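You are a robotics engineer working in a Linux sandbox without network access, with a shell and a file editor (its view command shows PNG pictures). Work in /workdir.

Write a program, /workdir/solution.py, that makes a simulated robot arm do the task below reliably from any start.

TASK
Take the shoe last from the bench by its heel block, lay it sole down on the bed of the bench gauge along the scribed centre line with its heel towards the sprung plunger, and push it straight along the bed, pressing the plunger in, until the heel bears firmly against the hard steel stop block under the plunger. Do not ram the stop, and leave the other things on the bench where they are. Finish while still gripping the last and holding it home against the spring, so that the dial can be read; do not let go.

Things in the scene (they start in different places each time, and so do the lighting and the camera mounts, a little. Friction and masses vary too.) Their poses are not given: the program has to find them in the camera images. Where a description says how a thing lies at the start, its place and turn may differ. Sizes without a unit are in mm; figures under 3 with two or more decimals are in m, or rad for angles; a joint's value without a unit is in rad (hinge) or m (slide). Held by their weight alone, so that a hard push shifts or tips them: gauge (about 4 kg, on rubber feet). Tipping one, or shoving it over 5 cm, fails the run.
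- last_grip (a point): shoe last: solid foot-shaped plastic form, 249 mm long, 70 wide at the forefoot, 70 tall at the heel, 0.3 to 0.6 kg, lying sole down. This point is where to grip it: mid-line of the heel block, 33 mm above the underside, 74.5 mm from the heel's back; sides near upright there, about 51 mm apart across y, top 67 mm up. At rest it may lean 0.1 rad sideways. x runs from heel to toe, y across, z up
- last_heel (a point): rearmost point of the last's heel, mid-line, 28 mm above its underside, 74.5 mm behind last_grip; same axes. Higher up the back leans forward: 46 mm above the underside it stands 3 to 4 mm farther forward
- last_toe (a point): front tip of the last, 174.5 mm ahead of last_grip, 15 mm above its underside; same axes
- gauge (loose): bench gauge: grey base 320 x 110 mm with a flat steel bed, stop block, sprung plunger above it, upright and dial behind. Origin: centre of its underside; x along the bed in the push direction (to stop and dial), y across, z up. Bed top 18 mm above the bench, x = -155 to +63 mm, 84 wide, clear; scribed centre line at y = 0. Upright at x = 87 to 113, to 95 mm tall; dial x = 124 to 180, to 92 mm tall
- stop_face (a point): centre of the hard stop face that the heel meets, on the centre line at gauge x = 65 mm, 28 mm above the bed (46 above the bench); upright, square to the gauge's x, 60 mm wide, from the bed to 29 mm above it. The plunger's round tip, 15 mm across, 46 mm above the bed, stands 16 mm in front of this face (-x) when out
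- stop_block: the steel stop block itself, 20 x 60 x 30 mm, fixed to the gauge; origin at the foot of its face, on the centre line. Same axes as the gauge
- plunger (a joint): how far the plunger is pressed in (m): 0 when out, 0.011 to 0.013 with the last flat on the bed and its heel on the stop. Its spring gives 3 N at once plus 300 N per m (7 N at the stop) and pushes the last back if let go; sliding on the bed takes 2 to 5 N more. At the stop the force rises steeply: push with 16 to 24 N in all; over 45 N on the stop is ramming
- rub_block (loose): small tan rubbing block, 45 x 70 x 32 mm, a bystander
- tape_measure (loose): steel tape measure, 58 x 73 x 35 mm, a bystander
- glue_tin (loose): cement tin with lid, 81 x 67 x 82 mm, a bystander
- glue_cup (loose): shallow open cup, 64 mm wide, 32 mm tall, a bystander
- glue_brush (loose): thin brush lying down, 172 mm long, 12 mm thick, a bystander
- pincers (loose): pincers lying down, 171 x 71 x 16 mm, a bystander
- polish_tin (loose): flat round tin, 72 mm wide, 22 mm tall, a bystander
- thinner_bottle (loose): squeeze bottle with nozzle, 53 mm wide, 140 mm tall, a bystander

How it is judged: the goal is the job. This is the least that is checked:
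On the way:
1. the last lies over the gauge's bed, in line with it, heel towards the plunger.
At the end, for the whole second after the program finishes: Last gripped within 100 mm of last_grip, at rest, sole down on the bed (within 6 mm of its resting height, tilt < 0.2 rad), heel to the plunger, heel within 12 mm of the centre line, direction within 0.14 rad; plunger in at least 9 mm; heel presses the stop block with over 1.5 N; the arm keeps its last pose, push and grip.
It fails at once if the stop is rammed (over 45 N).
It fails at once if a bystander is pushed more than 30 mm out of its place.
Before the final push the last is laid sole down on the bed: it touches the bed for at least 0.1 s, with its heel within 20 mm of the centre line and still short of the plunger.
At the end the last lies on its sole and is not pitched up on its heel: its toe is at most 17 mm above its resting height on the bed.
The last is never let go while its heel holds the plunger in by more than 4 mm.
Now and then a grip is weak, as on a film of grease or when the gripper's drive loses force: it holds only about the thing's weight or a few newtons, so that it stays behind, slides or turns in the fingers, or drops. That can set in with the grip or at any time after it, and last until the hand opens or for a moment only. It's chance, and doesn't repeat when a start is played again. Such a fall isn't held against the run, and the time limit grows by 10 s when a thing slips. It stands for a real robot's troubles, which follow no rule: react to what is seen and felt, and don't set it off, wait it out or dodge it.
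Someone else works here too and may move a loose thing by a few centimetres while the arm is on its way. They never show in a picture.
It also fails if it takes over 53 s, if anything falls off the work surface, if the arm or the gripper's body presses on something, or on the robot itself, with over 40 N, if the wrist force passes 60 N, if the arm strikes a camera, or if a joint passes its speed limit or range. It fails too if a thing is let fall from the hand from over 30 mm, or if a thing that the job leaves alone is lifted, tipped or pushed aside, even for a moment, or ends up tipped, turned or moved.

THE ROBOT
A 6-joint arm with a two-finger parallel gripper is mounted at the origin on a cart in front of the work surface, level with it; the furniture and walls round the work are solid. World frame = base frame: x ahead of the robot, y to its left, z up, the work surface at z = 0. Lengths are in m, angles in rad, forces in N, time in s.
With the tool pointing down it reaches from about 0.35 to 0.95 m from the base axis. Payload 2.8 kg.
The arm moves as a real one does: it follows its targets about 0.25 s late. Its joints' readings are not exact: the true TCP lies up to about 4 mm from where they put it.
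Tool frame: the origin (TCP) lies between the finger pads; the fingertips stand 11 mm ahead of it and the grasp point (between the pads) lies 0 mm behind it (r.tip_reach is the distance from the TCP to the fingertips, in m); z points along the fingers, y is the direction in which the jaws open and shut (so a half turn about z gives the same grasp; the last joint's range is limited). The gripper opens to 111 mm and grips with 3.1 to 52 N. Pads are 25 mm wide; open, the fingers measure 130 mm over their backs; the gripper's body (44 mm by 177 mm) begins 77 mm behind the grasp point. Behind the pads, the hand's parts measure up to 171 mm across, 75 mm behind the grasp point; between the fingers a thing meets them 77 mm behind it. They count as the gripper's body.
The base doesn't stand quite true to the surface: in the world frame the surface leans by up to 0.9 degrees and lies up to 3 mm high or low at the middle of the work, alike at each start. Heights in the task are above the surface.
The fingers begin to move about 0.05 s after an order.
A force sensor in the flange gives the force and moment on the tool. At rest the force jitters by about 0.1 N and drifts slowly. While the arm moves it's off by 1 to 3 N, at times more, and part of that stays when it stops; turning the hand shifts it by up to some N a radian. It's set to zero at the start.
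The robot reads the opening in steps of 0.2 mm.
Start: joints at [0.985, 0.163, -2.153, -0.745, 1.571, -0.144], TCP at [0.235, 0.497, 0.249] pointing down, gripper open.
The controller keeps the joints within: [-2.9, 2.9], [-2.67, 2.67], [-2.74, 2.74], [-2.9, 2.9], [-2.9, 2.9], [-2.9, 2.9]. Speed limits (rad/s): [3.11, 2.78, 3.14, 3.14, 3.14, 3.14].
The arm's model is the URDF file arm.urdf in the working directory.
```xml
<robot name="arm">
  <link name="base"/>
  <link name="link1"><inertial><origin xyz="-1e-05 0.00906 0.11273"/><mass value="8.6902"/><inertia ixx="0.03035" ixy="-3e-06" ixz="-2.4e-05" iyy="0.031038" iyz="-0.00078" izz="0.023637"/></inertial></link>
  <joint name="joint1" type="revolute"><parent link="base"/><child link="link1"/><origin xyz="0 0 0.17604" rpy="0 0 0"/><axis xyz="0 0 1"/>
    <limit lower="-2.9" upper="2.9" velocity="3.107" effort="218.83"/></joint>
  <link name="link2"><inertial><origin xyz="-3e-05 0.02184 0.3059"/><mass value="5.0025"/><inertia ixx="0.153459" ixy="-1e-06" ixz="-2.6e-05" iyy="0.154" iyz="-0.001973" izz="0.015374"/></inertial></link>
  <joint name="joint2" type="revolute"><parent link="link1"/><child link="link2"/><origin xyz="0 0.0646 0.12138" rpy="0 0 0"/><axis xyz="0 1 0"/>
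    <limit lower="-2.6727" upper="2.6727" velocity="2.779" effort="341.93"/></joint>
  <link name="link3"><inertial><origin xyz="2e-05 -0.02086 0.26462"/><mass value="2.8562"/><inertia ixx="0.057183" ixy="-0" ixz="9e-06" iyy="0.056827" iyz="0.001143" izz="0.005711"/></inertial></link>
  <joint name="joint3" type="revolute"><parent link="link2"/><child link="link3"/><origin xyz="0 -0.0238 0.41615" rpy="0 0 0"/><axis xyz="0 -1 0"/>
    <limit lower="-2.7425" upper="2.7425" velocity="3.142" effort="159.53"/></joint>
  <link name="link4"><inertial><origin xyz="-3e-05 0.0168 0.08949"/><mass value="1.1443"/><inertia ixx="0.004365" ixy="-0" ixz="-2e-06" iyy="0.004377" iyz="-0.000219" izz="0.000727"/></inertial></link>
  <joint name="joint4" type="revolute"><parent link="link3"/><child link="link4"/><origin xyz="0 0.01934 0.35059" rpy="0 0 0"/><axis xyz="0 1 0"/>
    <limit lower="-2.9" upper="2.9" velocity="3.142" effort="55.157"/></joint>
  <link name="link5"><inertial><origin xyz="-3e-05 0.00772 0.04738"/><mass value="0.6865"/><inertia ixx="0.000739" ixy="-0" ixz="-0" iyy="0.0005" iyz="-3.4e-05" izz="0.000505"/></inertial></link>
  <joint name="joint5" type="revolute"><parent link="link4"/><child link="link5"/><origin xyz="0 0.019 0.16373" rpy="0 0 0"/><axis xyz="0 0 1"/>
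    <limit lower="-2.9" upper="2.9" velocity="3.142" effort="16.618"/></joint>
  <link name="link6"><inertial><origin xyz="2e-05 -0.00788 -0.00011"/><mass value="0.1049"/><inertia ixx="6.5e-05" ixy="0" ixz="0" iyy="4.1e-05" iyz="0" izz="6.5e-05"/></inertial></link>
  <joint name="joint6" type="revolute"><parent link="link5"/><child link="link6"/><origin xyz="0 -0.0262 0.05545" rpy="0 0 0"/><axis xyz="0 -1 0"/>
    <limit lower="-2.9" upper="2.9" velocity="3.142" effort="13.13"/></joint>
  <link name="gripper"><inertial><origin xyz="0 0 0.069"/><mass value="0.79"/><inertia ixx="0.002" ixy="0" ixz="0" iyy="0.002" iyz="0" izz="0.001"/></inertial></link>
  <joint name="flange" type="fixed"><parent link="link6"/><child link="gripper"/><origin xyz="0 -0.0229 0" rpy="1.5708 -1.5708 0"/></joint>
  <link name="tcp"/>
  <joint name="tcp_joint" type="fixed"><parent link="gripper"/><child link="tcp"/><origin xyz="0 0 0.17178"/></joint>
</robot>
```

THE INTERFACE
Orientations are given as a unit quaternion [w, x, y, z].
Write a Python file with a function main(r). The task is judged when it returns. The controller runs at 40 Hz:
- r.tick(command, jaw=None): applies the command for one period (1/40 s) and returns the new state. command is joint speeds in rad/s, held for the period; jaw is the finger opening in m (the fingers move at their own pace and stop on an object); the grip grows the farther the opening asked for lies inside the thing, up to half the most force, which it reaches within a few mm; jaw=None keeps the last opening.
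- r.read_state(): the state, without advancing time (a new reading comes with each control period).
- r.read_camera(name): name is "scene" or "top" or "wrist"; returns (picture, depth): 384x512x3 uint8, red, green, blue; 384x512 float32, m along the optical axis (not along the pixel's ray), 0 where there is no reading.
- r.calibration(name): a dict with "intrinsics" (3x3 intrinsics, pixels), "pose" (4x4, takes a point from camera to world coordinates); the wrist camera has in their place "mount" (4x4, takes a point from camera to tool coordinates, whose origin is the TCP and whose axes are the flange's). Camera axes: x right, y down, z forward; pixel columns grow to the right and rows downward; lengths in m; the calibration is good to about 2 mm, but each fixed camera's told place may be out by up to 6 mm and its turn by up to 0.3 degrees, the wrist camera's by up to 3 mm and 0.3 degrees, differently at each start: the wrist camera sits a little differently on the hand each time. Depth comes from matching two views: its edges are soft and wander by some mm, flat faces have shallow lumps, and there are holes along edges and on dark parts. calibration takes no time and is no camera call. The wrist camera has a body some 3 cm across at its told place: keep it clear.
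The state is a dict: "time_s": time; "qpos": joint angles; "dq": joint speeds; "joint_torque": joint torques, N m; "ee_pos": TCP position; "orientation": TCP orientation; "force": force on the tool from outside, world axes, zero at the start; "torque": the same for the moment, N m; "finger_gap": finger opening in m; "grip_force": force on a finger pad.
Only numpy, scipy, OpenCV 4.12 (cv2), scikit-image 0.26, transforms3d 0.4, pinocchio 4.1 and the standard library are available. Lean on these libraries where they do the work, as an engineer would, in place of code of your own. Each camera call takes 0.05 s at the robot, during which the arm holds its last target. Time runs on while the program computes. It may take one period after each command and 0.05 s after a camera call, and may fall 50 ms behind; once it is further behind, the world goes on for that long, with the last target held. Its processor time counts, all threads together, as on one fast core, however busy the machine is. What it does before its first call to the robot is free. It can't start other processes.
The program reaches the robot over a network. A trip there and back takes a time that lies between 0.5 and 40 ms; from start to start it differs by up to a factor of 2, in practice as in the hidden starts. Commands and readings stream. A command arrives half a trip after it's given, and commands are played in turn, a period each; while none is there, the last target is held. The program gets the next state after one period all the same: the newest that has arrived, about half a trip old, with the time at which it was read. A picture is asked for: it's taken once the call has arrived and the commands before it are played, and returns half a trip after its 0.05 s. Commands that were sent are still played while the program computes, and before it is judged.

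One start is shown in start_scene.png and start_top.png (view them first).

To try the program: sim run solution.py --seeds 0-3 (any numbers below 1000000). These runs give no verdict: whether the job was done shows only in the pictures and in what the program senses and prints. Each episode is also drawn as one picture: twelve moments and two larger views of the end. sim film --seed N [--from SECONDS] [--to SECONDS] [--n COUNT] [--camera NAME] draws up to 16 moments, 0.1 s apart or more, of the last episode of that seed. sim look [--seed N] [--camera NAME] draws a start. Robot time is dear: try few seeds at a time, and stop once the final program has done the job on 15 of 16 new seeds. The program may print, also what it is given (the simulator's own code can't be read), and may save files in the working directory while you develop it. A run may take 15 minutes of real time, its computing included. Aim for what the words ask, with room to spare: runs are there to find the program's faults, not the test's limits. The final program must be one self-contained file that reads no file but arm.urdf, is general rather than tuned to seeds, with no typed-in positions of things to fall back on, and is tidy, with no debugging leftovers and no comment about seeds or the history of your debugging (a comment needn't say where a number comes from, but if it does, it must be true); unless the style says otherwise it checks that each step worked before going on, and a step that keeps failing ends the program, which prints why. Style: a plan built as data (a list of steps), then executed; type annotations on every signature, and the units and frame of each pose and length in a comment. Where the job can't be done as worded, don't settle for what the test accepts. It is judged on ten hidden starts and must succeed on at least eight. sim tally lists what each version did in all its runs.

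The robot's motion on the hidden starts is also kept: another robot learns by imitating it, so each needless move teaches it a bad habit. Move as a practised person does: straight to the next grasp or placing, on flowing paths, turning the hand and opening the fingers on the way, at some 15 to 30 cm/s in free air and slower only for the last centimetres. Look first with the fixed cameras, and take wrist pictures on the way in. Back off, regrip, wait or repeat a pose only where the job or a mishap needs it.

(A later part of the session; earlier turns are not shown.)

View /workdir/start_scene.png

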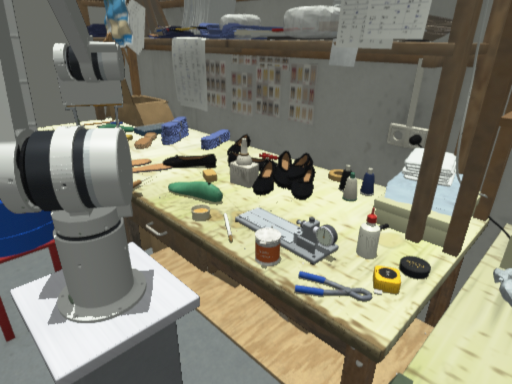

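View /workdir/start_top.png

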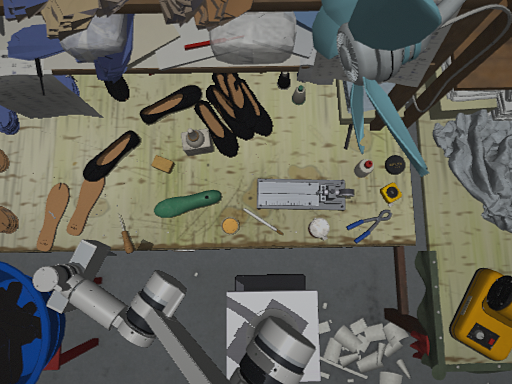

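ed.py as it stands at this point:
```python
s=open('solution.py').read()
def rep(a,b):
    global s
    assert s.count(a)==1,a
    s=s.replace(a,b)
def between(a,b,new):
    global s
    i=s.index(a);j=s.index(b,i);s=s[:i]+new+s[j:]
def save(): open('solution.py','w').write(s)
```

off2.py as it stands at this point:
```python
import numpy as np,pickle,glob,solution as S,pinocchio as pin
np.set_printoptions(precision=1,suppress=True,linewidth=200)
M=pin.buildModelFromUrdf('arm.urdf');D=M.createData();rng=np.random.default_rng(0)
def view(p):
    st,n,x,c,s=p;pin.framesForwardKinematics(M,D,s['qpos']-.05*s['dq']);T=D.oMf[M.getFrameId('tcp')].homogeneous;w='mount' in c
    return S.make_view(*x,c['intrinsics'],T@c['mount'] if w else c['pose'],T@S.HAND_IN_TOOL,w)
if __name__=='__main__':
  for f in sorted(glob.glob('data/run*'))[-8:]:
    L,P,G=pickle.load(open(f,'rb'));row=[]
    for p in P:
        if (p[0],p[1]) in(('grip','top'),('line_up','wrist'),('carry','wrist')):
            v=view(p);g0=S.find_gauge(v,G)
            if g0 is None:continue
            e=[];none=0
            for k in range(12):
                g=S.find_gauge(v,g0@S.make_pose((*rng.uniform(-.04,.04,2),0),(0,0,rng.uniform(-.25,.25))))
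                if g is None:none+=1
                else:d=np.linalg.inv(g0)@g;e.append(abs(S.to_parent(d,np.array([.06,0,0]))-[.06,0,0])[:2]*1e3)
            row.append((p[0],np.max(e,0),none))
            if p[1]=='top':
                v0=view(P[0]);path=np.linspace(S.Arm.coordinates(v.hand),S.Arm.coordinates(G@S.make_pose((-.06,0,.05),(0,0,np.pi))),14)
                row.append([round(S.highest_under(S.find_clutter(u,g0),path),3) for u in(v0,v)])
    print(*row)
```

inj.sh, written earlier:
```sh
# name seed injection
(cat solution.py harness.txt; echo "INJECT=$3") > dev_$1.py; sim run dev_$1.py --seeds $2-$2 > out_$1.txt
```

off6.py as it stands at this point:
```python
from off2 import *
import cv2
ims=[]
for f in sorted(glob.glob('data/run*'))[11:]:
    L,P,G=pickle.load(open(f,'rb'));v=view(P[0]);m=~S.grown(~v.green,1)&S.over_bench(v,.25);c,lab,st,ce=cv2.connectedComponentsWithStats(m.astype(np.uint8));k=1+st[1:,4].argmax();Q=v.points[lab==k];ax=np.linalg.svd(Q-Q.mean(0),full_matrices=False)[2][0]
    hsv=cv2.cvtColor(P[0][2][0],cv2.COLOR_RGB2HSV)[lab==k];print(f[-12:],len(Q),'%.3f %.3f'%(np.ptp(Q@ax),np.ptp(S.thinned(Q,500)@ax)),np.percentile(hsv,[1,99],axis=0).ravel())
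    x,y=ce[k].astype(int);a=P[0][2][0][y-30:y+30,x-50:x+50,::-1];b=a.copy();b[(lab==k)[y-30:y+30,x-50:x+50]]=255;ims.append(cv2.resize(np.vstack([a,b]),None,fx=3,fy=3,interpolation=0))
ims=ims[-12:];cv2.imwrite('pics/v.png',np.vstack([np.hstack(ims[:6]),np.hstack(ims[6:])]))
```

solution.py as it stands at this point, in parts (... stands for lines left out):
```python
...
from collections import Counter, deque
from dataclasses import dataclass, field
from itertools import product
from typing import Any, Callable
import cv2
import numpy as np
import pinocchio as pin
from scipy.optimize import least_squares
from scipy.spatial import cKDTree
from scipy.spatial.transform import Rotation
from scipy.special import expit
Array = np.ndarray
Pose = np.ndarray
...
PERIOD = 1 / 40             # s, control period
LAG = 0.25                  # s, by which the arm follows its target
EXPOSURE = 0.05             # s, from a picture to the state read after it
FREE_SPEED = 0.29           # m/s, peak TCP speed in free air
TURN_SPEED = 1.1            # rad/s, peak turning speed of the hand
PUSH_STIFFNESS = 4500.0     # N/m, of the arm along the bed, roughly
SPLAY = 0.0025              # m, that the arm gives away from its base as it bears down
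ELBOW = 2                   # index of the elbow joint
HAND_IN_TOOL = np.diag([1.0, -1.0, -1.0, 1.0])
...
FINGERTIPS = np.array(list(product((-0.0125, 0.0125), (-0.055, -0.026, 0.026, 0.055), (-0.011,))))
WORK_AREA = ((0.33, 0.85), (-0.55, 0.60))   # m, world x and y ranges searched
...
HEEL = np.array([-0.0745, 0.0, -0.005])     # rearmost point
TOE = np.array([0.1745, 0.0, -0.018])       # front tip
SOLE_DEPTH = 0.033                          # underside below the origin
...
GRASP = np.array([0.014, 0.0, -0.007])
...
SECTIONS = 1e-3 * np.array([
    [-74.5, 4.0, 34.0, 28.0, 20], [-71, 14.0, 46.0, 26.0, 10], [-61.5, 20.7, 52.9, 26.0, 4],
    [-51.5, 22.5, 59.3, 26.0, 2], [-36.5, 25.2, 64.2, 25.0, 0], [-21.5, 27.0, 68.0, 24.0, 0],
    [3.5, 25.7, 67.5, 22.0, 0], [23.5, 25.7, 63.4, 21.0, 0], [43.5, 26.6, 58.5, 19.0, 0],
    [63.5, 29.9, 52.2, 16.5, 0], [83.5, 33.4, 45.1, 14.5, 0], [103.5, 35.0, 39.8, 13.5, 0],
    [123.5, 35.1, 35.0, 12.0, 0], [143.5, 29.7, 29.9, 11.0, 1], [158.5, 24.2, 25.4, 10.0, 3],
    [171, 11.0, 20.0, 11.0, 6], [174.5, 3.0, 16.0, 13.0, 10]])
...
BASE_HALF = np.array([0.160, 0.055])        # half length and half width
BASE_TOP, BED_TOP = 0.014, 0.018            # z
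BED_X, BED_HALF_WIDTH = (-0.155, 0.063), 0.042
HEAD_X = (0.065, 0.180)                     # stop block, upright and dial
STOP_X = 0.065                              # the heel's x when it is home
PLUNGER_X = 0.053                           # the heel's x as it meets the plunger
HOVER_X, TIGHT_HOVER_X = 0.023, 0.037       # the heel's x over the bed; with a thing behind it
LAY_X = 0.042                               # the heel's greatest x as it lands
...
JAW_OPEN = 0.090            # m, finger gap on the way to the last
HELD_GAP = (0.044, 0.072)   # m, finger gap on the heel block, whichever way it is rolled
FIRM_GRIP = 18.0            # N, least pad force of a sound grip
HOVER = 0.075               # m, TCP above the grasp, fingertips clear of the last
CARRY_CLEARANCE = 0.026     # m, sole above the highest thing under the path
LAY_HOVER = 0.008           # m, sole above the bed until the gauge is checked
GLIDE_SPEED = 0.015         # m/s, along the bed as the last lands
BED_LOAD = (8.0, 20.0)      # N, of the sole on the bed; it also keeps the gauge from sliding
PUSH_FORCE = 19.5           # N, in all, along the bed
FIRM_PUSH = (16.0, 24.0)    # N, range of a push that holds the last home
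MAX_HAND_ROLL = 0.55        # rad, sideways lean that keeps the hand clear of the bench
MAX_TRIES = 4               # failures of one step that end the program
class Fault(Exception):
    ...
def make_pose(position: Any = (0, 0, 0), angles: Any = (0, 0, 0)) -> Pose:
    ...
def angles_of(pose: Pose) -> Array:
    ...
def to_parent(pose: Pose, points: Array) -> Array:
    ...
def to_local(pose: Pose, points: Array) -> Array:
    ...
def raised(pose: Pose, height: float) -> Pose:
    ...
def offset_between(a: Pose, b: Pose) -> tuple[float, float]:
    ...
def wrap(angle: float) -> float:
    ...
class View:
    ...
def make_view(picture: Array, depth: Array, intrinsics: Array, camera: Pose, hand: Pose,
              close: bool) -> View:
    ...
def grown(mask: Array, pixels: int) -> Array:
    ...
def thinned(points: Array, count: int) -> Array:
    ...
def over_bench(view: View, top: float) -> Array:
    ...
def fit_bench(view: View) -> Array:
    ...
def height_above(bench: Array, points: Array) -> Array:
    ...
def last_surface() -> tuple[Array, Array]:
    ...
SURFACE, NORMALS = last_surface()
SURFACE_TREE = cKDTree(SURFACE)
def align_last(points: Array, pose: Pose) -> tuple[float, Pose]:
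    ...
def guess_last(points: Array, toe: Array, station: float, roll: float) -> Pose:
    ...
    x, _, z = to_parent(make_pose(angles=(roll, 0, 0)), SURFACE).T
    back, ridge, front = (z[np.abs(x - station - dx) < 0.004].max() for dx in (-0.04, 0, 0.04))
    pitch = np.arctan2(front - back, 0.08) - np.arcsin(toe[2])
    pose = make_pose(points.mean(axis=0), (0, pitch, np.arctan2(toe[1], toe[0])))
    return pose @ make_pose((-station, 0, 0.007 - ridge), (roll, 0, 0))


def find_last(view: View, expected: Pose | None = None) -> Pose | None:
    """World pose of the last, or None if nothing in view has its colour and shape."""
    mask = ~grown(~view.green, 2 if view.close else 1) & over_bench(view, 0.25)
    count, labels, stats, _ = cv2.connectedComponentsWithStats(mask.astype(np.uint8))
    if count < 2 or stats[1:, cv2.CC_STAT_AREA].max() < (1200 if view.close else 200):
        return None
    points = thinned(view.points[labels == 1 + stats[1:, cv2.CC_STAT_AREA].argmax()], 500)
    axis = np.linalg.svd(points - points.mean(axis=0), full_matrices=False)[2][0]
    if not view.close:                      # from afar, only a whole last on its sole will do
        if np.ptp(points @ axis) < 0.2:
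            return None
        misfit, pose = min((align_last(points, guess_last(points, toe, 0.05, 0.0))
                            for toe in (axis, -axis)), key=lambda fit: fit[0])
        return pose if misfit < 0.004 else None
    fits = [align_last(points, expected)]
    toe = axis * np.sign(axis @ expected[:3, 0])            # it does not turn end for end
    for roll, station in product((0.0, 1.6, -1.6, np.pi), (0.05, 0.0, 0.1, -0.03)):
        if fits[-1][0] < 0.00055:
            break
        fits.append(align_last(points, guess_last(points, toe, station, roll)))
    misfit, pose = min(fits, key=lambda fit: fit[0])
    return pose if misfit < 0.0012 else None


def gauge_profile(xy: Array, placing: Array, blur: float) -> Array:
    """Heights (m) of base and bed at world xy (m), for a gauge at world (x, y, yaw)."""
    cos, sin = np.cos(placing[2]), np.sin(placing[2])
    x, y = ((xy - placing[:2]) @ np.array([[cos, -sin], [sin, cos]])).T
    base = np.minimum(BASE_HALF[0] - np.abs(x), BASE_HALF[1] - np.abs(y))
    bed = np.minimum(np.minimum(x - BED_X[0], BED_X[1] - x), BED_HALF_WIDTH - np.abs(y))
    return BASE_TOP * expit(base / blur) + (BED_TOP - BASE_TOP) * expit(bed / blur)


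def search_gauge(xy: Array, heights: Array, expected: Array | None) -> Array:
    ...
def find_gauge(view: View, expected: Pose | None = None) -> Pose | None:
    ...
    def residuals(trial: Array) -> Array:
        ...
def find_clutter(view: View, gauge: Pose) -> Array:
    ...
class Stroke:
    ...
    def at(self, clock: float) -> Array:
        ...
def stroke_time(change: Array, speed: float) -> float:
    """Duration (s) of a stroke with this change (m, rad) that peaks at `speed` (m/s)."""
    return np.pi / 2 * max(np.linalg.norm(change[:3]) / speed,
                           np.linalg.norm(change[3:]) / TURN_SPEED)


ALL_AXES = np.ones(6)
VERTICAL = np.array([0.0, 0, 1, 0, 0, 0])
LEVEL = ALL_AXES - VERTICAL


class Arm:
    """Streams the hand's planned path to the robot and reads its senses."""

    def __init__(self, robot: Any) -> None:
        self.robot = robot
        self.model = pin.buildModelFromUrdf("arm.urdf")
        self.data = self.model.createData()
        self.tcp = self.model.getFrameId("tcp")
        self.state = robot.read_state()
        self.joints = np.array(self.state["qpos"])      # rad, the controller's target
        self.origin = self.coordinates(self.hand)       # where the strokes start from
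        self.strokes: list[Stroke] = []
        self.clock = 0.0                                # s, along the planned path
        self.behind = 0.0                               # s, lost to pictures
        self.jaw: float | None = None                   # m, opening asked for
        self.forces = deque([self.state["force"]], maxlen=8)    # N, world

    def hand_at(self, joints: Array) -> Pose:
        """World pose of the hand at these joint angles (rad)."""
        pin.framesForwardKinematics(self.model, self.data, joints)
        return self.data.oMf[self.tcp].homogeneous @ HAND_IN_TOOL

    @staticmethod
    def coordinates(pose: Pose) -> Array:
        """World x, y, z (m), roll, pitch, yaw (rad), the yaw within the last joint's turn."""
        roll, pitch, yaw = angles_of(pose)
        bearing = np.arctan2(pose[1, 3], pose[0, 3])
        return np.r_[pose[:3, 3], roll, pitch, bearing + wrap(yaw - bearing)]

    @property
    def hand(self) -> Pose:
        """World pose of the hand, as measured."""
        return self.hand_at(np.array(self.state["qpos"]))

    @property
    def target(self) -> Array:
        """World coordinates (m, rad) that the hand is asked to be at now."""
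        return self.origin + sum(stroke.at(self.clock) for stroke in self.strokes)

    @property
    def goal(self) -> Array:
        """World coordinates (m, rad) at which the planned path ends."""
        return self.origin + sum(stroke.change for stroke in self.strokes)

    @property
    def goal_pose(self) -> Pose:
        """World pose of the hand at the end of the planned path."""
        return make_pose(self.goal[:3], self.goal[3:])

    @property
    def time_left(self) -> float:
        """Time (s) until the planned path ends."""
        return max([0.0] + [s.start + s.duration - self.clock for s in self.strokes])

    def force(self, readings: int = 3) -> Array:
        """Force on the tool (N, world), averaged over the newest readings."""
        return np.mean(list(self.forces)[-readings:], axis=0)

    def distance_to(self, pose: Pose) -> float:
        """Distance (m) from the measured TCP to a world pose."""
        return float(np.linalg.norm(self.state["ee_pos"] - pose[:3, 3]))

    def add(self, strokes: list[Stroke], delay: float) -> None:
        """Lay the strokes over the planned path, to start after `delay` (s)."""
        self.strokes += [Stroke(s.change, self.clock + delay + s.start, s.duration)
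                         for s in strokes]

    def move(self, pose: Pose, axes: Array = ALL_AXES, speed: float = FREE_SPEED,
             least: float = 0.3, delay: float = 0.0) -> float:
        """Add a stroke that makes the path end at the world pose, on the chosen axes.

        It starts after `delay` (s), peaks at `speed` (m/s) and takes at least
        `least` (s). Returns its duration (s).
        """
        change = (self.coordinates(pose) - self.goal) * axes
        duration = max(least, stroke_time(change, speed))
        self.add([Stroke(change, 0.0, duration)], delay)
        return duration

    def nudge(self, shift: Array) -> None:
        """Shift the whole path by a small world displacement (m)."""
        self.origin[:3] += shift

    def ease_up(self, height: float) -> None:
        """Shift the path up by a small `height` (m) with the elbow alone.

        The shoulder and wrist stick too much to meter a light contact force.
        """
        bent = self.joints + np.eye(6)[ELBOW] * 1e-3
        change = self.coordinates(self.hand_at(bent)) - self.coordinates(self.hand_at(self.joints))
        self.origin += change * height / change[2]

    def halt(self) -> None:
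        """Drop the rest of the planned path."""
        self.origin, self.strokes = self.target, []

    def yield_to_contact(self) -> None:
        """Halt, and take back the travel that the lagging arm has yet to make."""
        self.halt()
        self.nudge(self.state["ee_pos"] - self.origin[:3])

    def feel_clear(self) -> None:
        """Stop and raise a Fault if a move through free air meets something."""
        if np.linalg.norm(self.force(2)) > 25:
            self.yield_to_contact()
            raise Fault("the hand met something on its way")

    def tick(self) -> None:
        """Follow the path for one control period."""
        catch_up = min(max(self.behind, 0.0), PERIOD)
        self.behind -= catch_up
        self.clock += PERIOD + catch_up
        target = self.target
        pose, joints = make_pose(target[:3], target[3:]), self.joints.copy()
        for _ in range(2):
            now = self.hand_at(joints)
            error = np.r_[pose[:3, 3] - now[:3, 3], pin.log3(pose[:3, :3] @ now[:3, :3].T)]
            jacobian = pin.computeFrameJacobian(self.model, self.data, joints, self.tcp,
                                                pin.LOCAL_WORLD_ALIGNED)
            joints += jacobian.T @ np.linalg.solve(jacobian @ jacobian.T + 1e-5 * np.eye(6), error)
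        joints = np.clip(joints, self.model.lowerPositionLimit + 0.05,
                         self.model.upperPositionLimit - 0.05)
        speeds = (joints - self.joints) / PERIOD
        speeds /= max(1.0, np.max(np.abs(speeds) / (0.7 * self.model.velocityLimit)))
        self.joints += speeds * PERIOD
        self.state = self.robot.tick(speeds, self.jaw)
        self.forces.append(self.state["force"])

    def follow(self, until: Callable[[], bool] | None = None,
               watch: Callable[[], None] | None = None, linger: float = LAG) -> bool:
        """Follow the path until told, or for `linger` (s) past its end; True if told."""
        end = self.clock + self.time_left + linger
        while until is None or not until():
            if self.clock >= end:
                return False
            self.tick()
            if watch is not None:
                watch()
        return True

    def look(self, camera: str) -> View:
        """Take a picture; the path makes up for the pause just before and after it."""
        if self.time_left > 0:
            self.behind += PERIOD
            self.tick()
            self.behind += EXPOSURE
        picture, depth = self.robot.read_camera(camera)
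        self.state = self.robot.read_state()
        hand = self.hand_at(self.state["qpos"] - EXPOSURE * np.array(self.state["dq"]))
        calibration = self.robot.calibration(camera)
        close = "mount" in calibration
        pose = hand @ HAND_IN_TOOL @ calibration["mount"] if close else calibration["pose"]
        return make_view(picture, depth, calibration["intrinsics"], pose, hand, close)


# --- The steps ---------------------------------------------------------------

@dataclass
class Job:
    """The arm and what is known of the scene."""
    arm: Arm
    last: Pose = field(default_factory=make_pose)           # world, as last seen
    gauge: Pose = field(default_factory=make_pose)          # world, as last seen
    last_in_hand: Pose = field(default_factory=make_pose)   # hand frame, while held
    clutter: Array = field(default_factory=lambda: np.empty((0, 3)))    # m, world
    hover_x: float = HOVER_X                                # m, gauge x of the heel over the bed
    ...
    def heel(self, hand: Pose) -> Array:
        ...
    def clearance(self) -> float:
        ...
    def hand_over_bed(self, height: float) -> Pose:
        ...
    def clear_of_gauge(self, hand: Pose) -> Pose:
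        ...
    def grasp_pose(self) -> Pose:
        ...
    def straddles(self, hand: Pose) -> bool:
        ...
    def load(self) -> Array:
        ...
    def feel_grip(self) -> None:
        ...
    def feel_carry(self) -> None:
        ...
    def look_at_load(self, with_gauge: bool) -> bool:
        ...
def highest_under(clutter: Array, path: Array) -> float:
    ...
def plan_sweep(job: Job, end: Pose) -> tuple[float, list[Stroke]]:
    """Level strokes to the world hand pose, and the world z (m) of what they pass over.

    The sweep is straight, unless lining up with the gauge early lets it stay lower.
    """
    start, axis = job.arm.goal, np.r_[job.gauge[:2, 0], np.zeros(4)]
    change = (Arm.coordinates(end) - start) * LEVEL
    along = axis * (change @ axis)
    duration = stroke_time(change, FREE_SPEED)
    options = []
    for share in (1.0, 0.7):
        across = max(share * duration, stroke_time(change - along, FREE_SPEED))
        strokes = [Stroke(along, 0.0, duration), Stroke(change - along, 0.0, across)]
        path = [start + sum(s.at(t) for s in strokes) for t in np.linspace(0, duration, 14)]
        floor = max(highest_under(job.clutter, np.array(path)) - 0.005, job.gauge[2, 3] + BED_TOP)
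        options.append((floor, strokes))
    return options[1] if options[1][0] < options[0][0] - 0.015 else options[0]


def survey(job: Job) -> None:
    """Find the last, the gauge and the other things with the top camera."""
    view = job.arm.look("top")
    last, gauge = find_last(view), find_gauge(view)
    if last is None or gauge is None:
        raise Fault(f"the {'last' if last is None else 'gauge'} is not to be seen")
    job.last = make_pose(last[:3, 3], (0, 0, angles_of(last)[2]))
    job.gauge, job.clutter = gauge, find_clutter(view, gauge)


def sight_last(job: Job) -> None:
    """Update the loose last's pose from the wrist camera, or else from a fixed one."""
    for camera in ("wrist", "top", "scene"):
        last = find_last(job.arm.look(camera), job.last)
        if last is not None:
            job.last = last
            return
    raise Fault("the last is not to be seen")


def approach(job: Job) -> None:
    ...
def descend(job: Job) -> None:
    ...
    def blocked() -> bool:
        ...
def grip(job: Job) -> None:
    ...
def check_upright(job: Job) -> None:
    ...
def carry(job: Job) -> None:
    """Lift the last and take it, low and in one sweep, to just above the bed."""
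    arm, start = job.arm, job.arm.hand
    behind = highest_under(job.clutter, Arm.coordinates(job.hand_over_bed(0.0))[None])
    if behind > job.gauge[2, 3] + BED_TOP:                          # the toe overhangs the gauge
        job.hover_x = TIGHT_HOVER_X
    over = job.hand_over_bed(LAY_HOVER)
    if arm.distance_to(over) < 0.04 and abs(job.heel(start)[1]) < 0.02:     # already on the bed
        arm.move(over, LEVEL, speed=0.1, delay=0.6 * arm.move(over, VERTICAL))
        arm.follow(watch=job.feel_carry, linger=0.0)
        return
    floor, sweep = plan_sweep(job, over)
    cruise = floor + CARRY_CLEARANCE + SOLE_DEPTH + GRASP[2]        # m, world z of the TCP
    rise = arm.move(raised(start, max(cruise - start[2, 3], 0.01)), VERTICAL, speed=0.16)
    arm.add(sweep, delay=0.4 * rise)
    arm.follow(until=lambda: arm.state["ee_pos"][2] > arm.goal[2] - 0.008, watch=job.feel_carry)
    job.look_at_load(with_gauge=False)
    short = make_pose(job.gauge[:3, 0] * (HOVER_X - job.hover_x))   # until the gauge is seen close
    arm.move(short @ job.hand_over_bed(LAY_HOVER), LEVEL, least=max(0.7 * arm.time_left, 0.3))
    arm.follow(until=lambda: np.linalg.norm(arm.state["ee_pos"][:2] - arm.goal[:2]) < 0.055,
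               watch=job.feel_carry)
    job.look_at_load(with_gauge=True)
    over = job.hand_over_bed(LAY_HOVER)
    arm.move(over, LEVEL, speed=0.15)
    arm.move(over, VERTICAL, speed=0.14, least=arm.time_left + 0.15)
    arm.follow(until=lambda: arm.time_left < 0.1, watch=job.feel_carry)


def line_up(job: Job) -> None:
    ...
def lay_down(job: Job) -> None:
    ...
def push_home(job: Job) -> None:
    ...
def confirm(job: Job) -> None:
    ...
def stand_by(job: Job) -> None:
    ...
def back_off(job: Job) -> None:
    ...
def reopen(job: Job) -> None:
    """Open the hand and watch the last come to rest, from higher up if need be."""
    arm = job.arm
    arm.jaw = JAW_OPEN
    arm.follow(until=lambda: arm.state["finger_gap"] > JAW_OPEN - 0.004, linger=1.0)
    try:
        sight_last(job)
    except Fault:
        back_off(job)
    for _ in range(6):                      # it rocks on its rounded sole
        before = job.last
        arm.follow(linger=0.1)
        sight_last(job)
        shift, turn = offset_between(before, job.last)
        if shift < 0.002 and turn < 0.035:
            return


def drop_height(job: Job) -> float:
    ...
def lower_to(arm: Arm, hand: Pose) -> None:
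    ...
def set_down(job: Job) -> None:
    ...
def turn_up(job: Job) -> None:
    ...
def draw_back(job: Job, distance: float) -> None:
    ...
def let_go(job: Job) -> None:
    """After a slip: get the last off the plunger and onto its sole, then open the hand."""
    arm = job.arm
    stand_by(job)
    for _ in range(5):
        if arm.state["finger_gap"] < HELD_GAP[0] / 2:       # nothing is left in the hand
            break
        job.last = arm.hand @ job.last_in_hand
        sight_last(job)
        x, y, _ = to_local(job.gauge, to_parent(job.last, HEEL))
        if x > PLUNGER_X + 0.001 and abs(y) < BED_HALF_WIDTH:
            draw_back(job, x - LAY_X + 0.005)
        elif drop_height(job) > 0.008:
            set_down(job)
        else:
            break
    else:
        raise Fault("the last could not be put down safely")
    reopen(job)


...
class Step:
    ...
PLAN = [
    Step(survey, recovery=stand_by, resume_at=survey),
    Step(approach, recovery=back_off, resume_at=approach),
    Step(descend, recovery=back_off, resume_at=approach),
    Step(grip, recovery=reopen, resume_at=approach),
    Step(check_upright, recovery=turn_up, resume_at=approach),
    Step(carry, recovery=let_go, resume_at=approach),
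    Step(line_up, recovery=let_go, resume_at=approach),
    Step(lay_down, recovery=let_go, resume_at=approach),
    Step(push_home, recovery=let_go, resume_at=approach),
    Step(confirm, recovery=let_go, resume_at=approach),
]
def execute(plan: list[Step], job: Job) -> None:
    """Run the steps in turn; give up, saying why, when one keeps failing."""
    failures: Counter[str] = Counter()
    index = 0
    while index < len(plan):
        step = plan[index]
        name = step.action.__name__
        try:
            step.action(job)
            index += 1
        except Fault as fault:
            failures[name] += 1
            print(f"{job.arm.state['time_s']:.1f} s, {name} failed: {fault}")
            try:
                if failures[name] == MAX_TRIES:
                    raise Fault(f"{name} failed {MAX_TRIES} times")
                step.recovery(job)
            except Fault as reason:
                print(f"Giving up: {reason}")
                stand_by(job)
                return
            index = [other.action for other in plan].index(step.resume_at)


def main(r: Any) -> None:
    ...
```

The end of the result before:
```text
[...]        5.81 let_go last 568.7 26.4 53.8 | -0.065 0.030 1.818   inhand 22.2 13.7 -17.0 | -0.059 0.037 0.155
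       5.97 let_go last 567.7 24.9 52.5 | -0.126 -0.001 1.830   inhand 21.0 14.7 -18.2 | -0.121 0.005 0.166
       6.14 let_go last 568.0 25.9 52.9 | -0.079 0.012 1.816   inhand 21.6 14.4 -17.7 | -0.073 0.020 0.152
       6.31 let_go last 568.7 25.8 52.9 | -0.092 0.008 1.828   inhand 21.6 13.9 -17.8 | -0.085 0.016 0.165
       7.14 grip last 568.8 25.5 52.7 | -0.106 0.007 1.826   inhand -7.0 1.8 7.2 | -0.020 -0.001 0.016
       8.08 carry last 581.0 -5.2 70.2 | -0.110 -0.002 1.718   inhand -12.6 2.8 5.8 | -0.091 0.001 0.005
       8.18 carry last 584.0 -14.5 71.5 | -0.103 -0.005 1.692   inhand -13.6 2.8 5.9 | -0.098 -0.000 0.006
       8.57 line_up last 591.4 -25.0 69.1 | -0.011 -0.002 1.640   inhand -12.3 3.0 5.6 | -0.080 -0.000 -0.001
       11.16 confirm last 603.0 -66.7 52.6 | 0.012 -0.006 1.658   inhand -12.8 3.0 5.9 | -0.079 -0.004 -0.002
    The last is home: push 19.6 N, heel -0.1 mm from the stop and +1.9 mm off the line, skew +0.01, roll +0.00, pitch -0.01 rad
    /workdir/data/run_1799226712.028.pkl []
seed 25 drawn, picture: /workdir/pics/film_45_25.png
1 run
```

```bash
cd /workdir; python - <<'E'
from ed import *
rep('''def find_last(view: View, expected: Pose | None = None) -> Pose | None:
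    """World pose of the last, or None if nothing in view has its colour and shape."""
''','''def find_last(view: View, expected: Pose, fallen: bool = False) -> Pose | None:
    """World pose of the last, or None if nothing in view has its colour and shape.

    A close view is fitted starting from the `expected` world pose; a last that
    may have `fallen` is also tried on its sides and back.
    """
''')
between("    if not view.close:                      # from afar, only","def gauge_profile",'''    if not view.close:                      # from afar, only a whole last on its sole will do
        toe = -axis * np.sign(axis[2])      # its top slopes down to the toe
        misfit, pose = align_last(points, guess_last(points, toe, 0.05, 0.0))
        if np.ptp(points @ axis) < 0.2 or misfit > 0.004:
            return None
        return make_pose(pose[:3, 3], (0, 0, angles_of(pose)[2]))
    toe = axis * np.sign(axis @ expected[:3, 0])            # it does not turn end for end
    rolls, good = ((0.0, 1.6, -1.6, np.pi), 0.0005) if fallen else ((0.0,), 0.0007)    # rad, m
    fits = [align_last(points, expected)]
    for roll, station in product(rolls, (0.05, 0.0, 0.1, -0.03)):
        if fits[-1][0] < good:
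            break
        fits.append(align_last(points, guess_last(points, toe, station, roll)))
    misfit, pose = min(fits, key=lambda fit: fit[0])
    return pose if misfit < 0.0013 else None


''')
rep("last, gauge = find_last(view), find_gauge(view)","last, gauge = find_last(view, job.last), find_gauge(view)")
rep('''    job.last = make_pose(last[:3, 3], (0, 0, angles_of(last)[2]))
    job.gauge, job.clutter = gauge, find_clutter(view, gauge)''','''    job.last, job.gauge, job.clutter = last, gauge, find_clutter(view, gauge)''')
rep("find_last(job.arm.look(camera), job.last)","find_last(job.arm.look(camera), job.last, job.fallen)")
rep("    hover_x: float","    fallen: bool = False                                    # the last has slipped or been let go\n    hover_x: float")
rep("    stand_by(job)\n    for _ in range(5)","    stand_by(job)\n    job.fallen = True\n    for _ in range(5)")
between("    over = job.hand_over_bed(LAY_HOVER)\n    if arm.distance_to(over) < 0.04","    cruise =","    floor, sweep = plan_sweep(job, job.hand_over_bed(LAY_HOVER))\n")
rep("    arm.add(sweep, delay=0.4 * rise)\n","    arm.add(sweep, delay=max(0.4 * rise, rise + 0.15 - 0.4 * sweep[0].duration))   # short: lift first\n")
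rep("duration = stroke_time(change, FREE_SPEED)\n    options","duration = max(stroke_time(change, FREE_SPEED), 0.5)\n    options")
rep("if shift < 0.002 and turn < 0.035:","if shift < 0.004 and turn < 0.08:")
save()
h=open('harness.txt').read().replace("def find_last(v,e=None):\n        T=fl(v,e)","def find_last(v,*e):\n        T=fl(v,*e)");open('harness.txt','w').write(h)
E
cat > off8.py <<'E'
from off2 import *
import cv2
np.set_printoptions(precision=3)
for f in sorted(glob.glob('data/run*')):
    L,P,G=pickle.load(open(f,'rb'));a=S.find_last(view(P[0]),np.eye(4));b=S.find_last(view(P[1]),a);print(np.r_[b[:3,3]-a[:3,3],S.angles_of(b)[2]-S.angles_of(a)[2]],end=' ')
L,P,G=pickle.load(open('data/run_1799226268.237.pkl','rb'));ims=[]
for p in P[1:3]:
    v=view(p);T=S.find_last(v,S.find_last(view(P[0]),np.eye(4)));l=S.to_local(T,v.points);d,i=S.SURFACE_TREE.query(l);e=((l-S.SURFACE[i])*S.NORMALS[i]).sum(-1)
    c=cv2.applyColorMap(np.clip(128+e*40000,0,255).astype(np.uint8),cv2.COLORMAP_TURBO);c[S.grown(~v.green,2)]=0;ims.append(np.hstack([p[2][0][...,::-1],cv2.resize(c,None,fx=2,fy=2)]))
cv2.imwrite('pics/v.png',np.vstack(ims))
E
python off8.py
bash inj.sh b 23 "drop('carry',1.6,.25)" & bash inj.sh d 26 "drop('carry',1.4,.25)" & bash inj.sh a 28 "drop('carry',1.3,.25)" & wait; cat out_[abd].txt | grep -vE 'survey|GAUGE'
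```

View /workdir/pics/v.png

```text
seed 28: ran (11.89 s, 0.05 s of it while the program computed)
  peaks (forces smoothed over 0.04 s; joint_speed as a share of its limit): {'wrist_N': 24.13, 'joint_speed': 0.44}
  printed:
       1.49 approach last 434.8 266.5 34.8 | -0.107 -0.002 1.608   inhand -80.7 -82.2 -133.4 | -0.101 0.002 0.195
       1.82 approach last 436.0 263.4 33.8 | -0.137 -0.002 1.619   inhand -44.7 -25.3 -100.2 | -0.122 0.002 0.105
       2.77 grip last 434.6 264.3 33.9 | -0.140 0.001 1.620   inhand -12.5 -1.2 4.5 | -0.011 0.003 0.001
       3.75 carry last 445.3 257.1 72.8 | -0.116 0.006 1.616   inhand -11.8 1.8 5.3 | 0.030 0.011 -0.005
       DROP at 4.4
    4.5 s, carry failed: the grip lost its force
       4.83 let_go last 539.7 62.2 51.1 | -0.133 0.120 1.815   inhand 17.1 8.2 -16.8 | -0.107 0.126 0.175
       5.33 let_go last 542.2 58.4 51.5 | -0.212 0.122 1.829   inhand 21.1 11.7 -18.7 | -0.186 0.129 0.182
       5.50 let_go last 540.5 58.1 51.4 | -0.274 0.122 1.828   inhand 21.4 13.7 -18.9 | -0.248 0.129 0.182
       6.35 grip last 541.6 58.3 50.9 | -0.221 0.119 1.823   inhand -7.2 4.0 6.1 | -0.026 0.005 0.013
       7.26 carry last 539.6 55.8 70.1 | -0.198 0.119 1.824   inhand -12.4 2.0 4.8 | -0.023 0.007 -0.002
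       7.56 carry last 563.4 6.1 70.4 | -0.092 0.048 1.733   inhand -12.4 1.7 4.7 | -0.037 0.008 0.005
       7.97 line_up last 581.6 -30.6 74.3 | -0.024 0.002 1.652   inhand -12.3 1.9 4.7 | -0.021 0.007 -0.003
       10.54 confirm last 588.3 -76.9 51.4 | -0.037 -0.003 1.668   inhand -12.0 1.7 4.8 | -0.032 0.008 0.003
    The last is home: push 19.5 N, heel -1.5 mm from the stop and +0.3 mm off the line, skew +0.00, roll -0.04, pitch -0.00 rad
    /workdir/data/run_1799226827.172.pkl []
seed 28 drawn, picture: /workdir/pics/film_49_28.png
1 run
seed 23: ran (20.12 s, 0.22 s of it while the program computed)
  peaks (forces smoothed over 0.04 s; joint_speed as a share of its limit): {'wrist_N': 20.43, 'joint_speed': 0.63}; upsets: ['shoe_last was moved 27 mm at 1.0 s']
  printed:
       1.46 approach last 468.3 316.3 39.6 | -0.127 0.005 1.245   inhand -28.8 -103.8 -127.2 | -0.125 0.007 0.017
       1.77 approach last 468.1 316.6 38.0 | -0.120 0.003 1.240   inhand -4.3 -44.2 -92.6 | -0.116 0.001 -0.018
       2.72 grip last 468.4 318.8 37.5 | -0.109 0.004 1.237   inhand -7.0 1.8 5.3 | 0.004 -0.004 0.002
       3.79 carry last 477.7 309.2 90.2 | -0.114 0.014 1.267   inhand -12.3 -0.0 5.2 | 0.010 0.018 0.007
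       DROP at 4.6417
    4.7 s, carry failed: the grip lost its force
       5.06 let_go last 571.3 83.8 53.3 | 0.032 0.114 1.654   inhand 22.1 23.7 -35.1 | 0.058 0.126 0.161
       5.61 let_go last 561.1 74.8 50.9 | -0.291 0.100 2.022   inhand 23.2 38.1 -36.4 | -0.268 0.106 0.519
       5.78 let_go last 560.6 75.2 50.8 | -0.304 0.102 2.022   inhand 23.8 38.7 -36.4 | -0.281 0.108 0.520
       6.71 approach last 543.0 61.7 45.1 | -0.690 0.027 1.972   inhand 11.5 52.9 -74.1 | -0.624 -0.008 0.335
       6.88 approach last 539.7 62.9 43.9 | -0.666 0.034 1.936   inhand 8.2 50.0 -74.6 | -0.541 -0.031 0.143
       7.78 grip last 539.8 62.4 43.6 | -0.694 0.033 1.935   inhand -15.3 3.5 0.3 | -0.497 -0.000 -0.004
    8.1 s, check_upright failed: the last lies rolled over, -0.5 rad in the hand
       12.47 turn_up last 628.0 -40.2 55.8 | -0.100 0.007 1.593   inhand -15.7 -44.3 -76.5 | -0.597 0.017 0.017
       12.54 turn_up last 629.6 -40.7 56.0 | -0.031 0.013 1.590   inhand -16.2 -46.6 -77.3 | -0.530 0.021 0.011
       12.72 turn_up last 631.0 -40.2 56.0 | 0.016 0.018 1.586   inhand -15.7 -48.8 -79.0 | -0.483 0.023 0.006
       13.23 approach last 627.4 -40.6 56.2 | -0.084 0.010 1.592   inhand -13.3 -29.7 -86.1 | -0.458 0.007 0.017
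       14.22 grip last 626.0 -40.0 55.2 | -0.099 0.009 1.591   inhand -12.3 4.9 0.4 | -0.010 -0.004 0.001
       15.15 carry last 630.0 -38.6 89.6 | -0.098 0.043 1.613   inhand -11.6 0.3 3.8 | -0.010 0.030 0.023
       15.24 carry last 625.5 -38.2 89.1 | -0.100 0.041 1.619   inhand -12.0 -0.1 3.9 | -0.035 0.032 0.033
       15.59 line_up last 621.0 -35.0 88.1 | -0.037 0.019 1.582   inhand -11.5 0.1 3.9 | -0.022 0.031 0.029
       18.78 confirm last 621.5 -60.1 55.1 | -0.026 -0.005 1.565   inhand -12.1 0.2 4.1 | -0.017 0.028 0.025
    The last is home: push 19.3 N, heel +0.0 mm from the stop and -0.9 mm off the line, skew -0.01, roll -0.03, pitch -0.01 rad
    /workdir/data/run_1799226857.300.pkl []
seed 23 drawn, picture: /workdir/pics/film_47_23.png
1 run
seed 26: ran (12.57 s, 0.05 s of it while the program computed)
  peaks (forces smoothed over 0.04 s; joint_speed as a share of its limit): {'wrist_N': 26.47, 'joint_speed': 0.57}
  printed:
       1.50 approach last 452.6 273.4 35.4 | -0.101 0.002 1.171   inhand -55.1 -105.0 -132.9 | -0.099 0.004 0.045
       1.88 approach last 453.0 273.4 35.2 | -0.103 0.002 1.170   inhand -31.6 -29.5 -94.7 | -0.091 0.005 0.041
       2.78 grip last 453.0 274.3 34.8 | -0.112 0.004 1.178   inhand -9.2 -1.6 5.3 | -0.019 -0.006 0.010
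       3.73 carry last 460.8 267.2 72.4 | -0.099 0.022 1.197   inhand -13.2 1.2 5.5 | 0.011 0.027 0.003
       DROP at 4.5
    4.6 s, carry failed: the grip lost its force
       4.92 let_go last 532.3 46.5 51.7 | -0.233 0.124 1.770   inhand 28.0 9.2 -17.9 | -0.216 0.148 0.070
       5.44 let_go last 533.4 44.9 51.9 | -0.252 0.126 1.853   inhand 35.8 9.5 -18.9 | -0.236 0.154 0.132
       5.61 let_go last 533.5 44.4 51.9 | -0.249 0.125 1.852   inhand 35.7 9.7 -18.9 | -0.232 0.152 0.131
       6.03 approach last 532.7 44.9 50.9 | -0.251 0.127 1.853   inhand 35.3 8.1 -29.7 | -0.243 0.159 0.132
       6.97 grip last 534.1 44.6 52.2 | -0.253 0.119 1.850   inhand -10.9 -0.8 3.6 | -0.056 -0.004 0.002
       7.83 carry last 535.7 44.9 74.1 | -0.238 0.130 1.849   inhand -13.4 1.5 6.2 | -0.040 0.006 -0.010
       8.15 carry last 551.2 -7.9 72.6 | -0.109 0.054 1.834   inhand -13.1 1.5 6.2 | -0.046 0.009 -0.010
       8.54 line_up last 568.4 -44.2 77.1 | -0.041 0.008 1.815   inhand -13.2 1.5 6.2 | -0.036 0.006 -0.012
       11.23 confirm last 581.2 -88.7 52.5 | -0.042 -0.002 1.811   inhand -13.1 1.5 6.2 | -0.044 0.001 -0.010
    The last is home: push 20.0 N, heel -0.7 mm from the stop and -0.4 mm off the line, skew +0.00, roll -0.05, pitch -0.01 rad
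    /workdir/data/run_1799226832.536.pkl []
seed 26 drawn, picture: /workdir/pics/film_48_26.png
1 run
Traceback (most recent call last):
  File "/workdir/off8.py", line 5, in <module>
    L,P,G=pickle.load(open(f,'rb'));a=S.find_last(view(P[0]),np.eye(4));b=S.find_last(view(P[1]),a);print(np.r_[b[:3,3]-a[:3,3],S.angles_of(b)[2]-S.angles_of(a)[2]],end=' ')
                                                                                                                ~^^^^^^
TypeError: 'NoneType' object is not subscriptable
```

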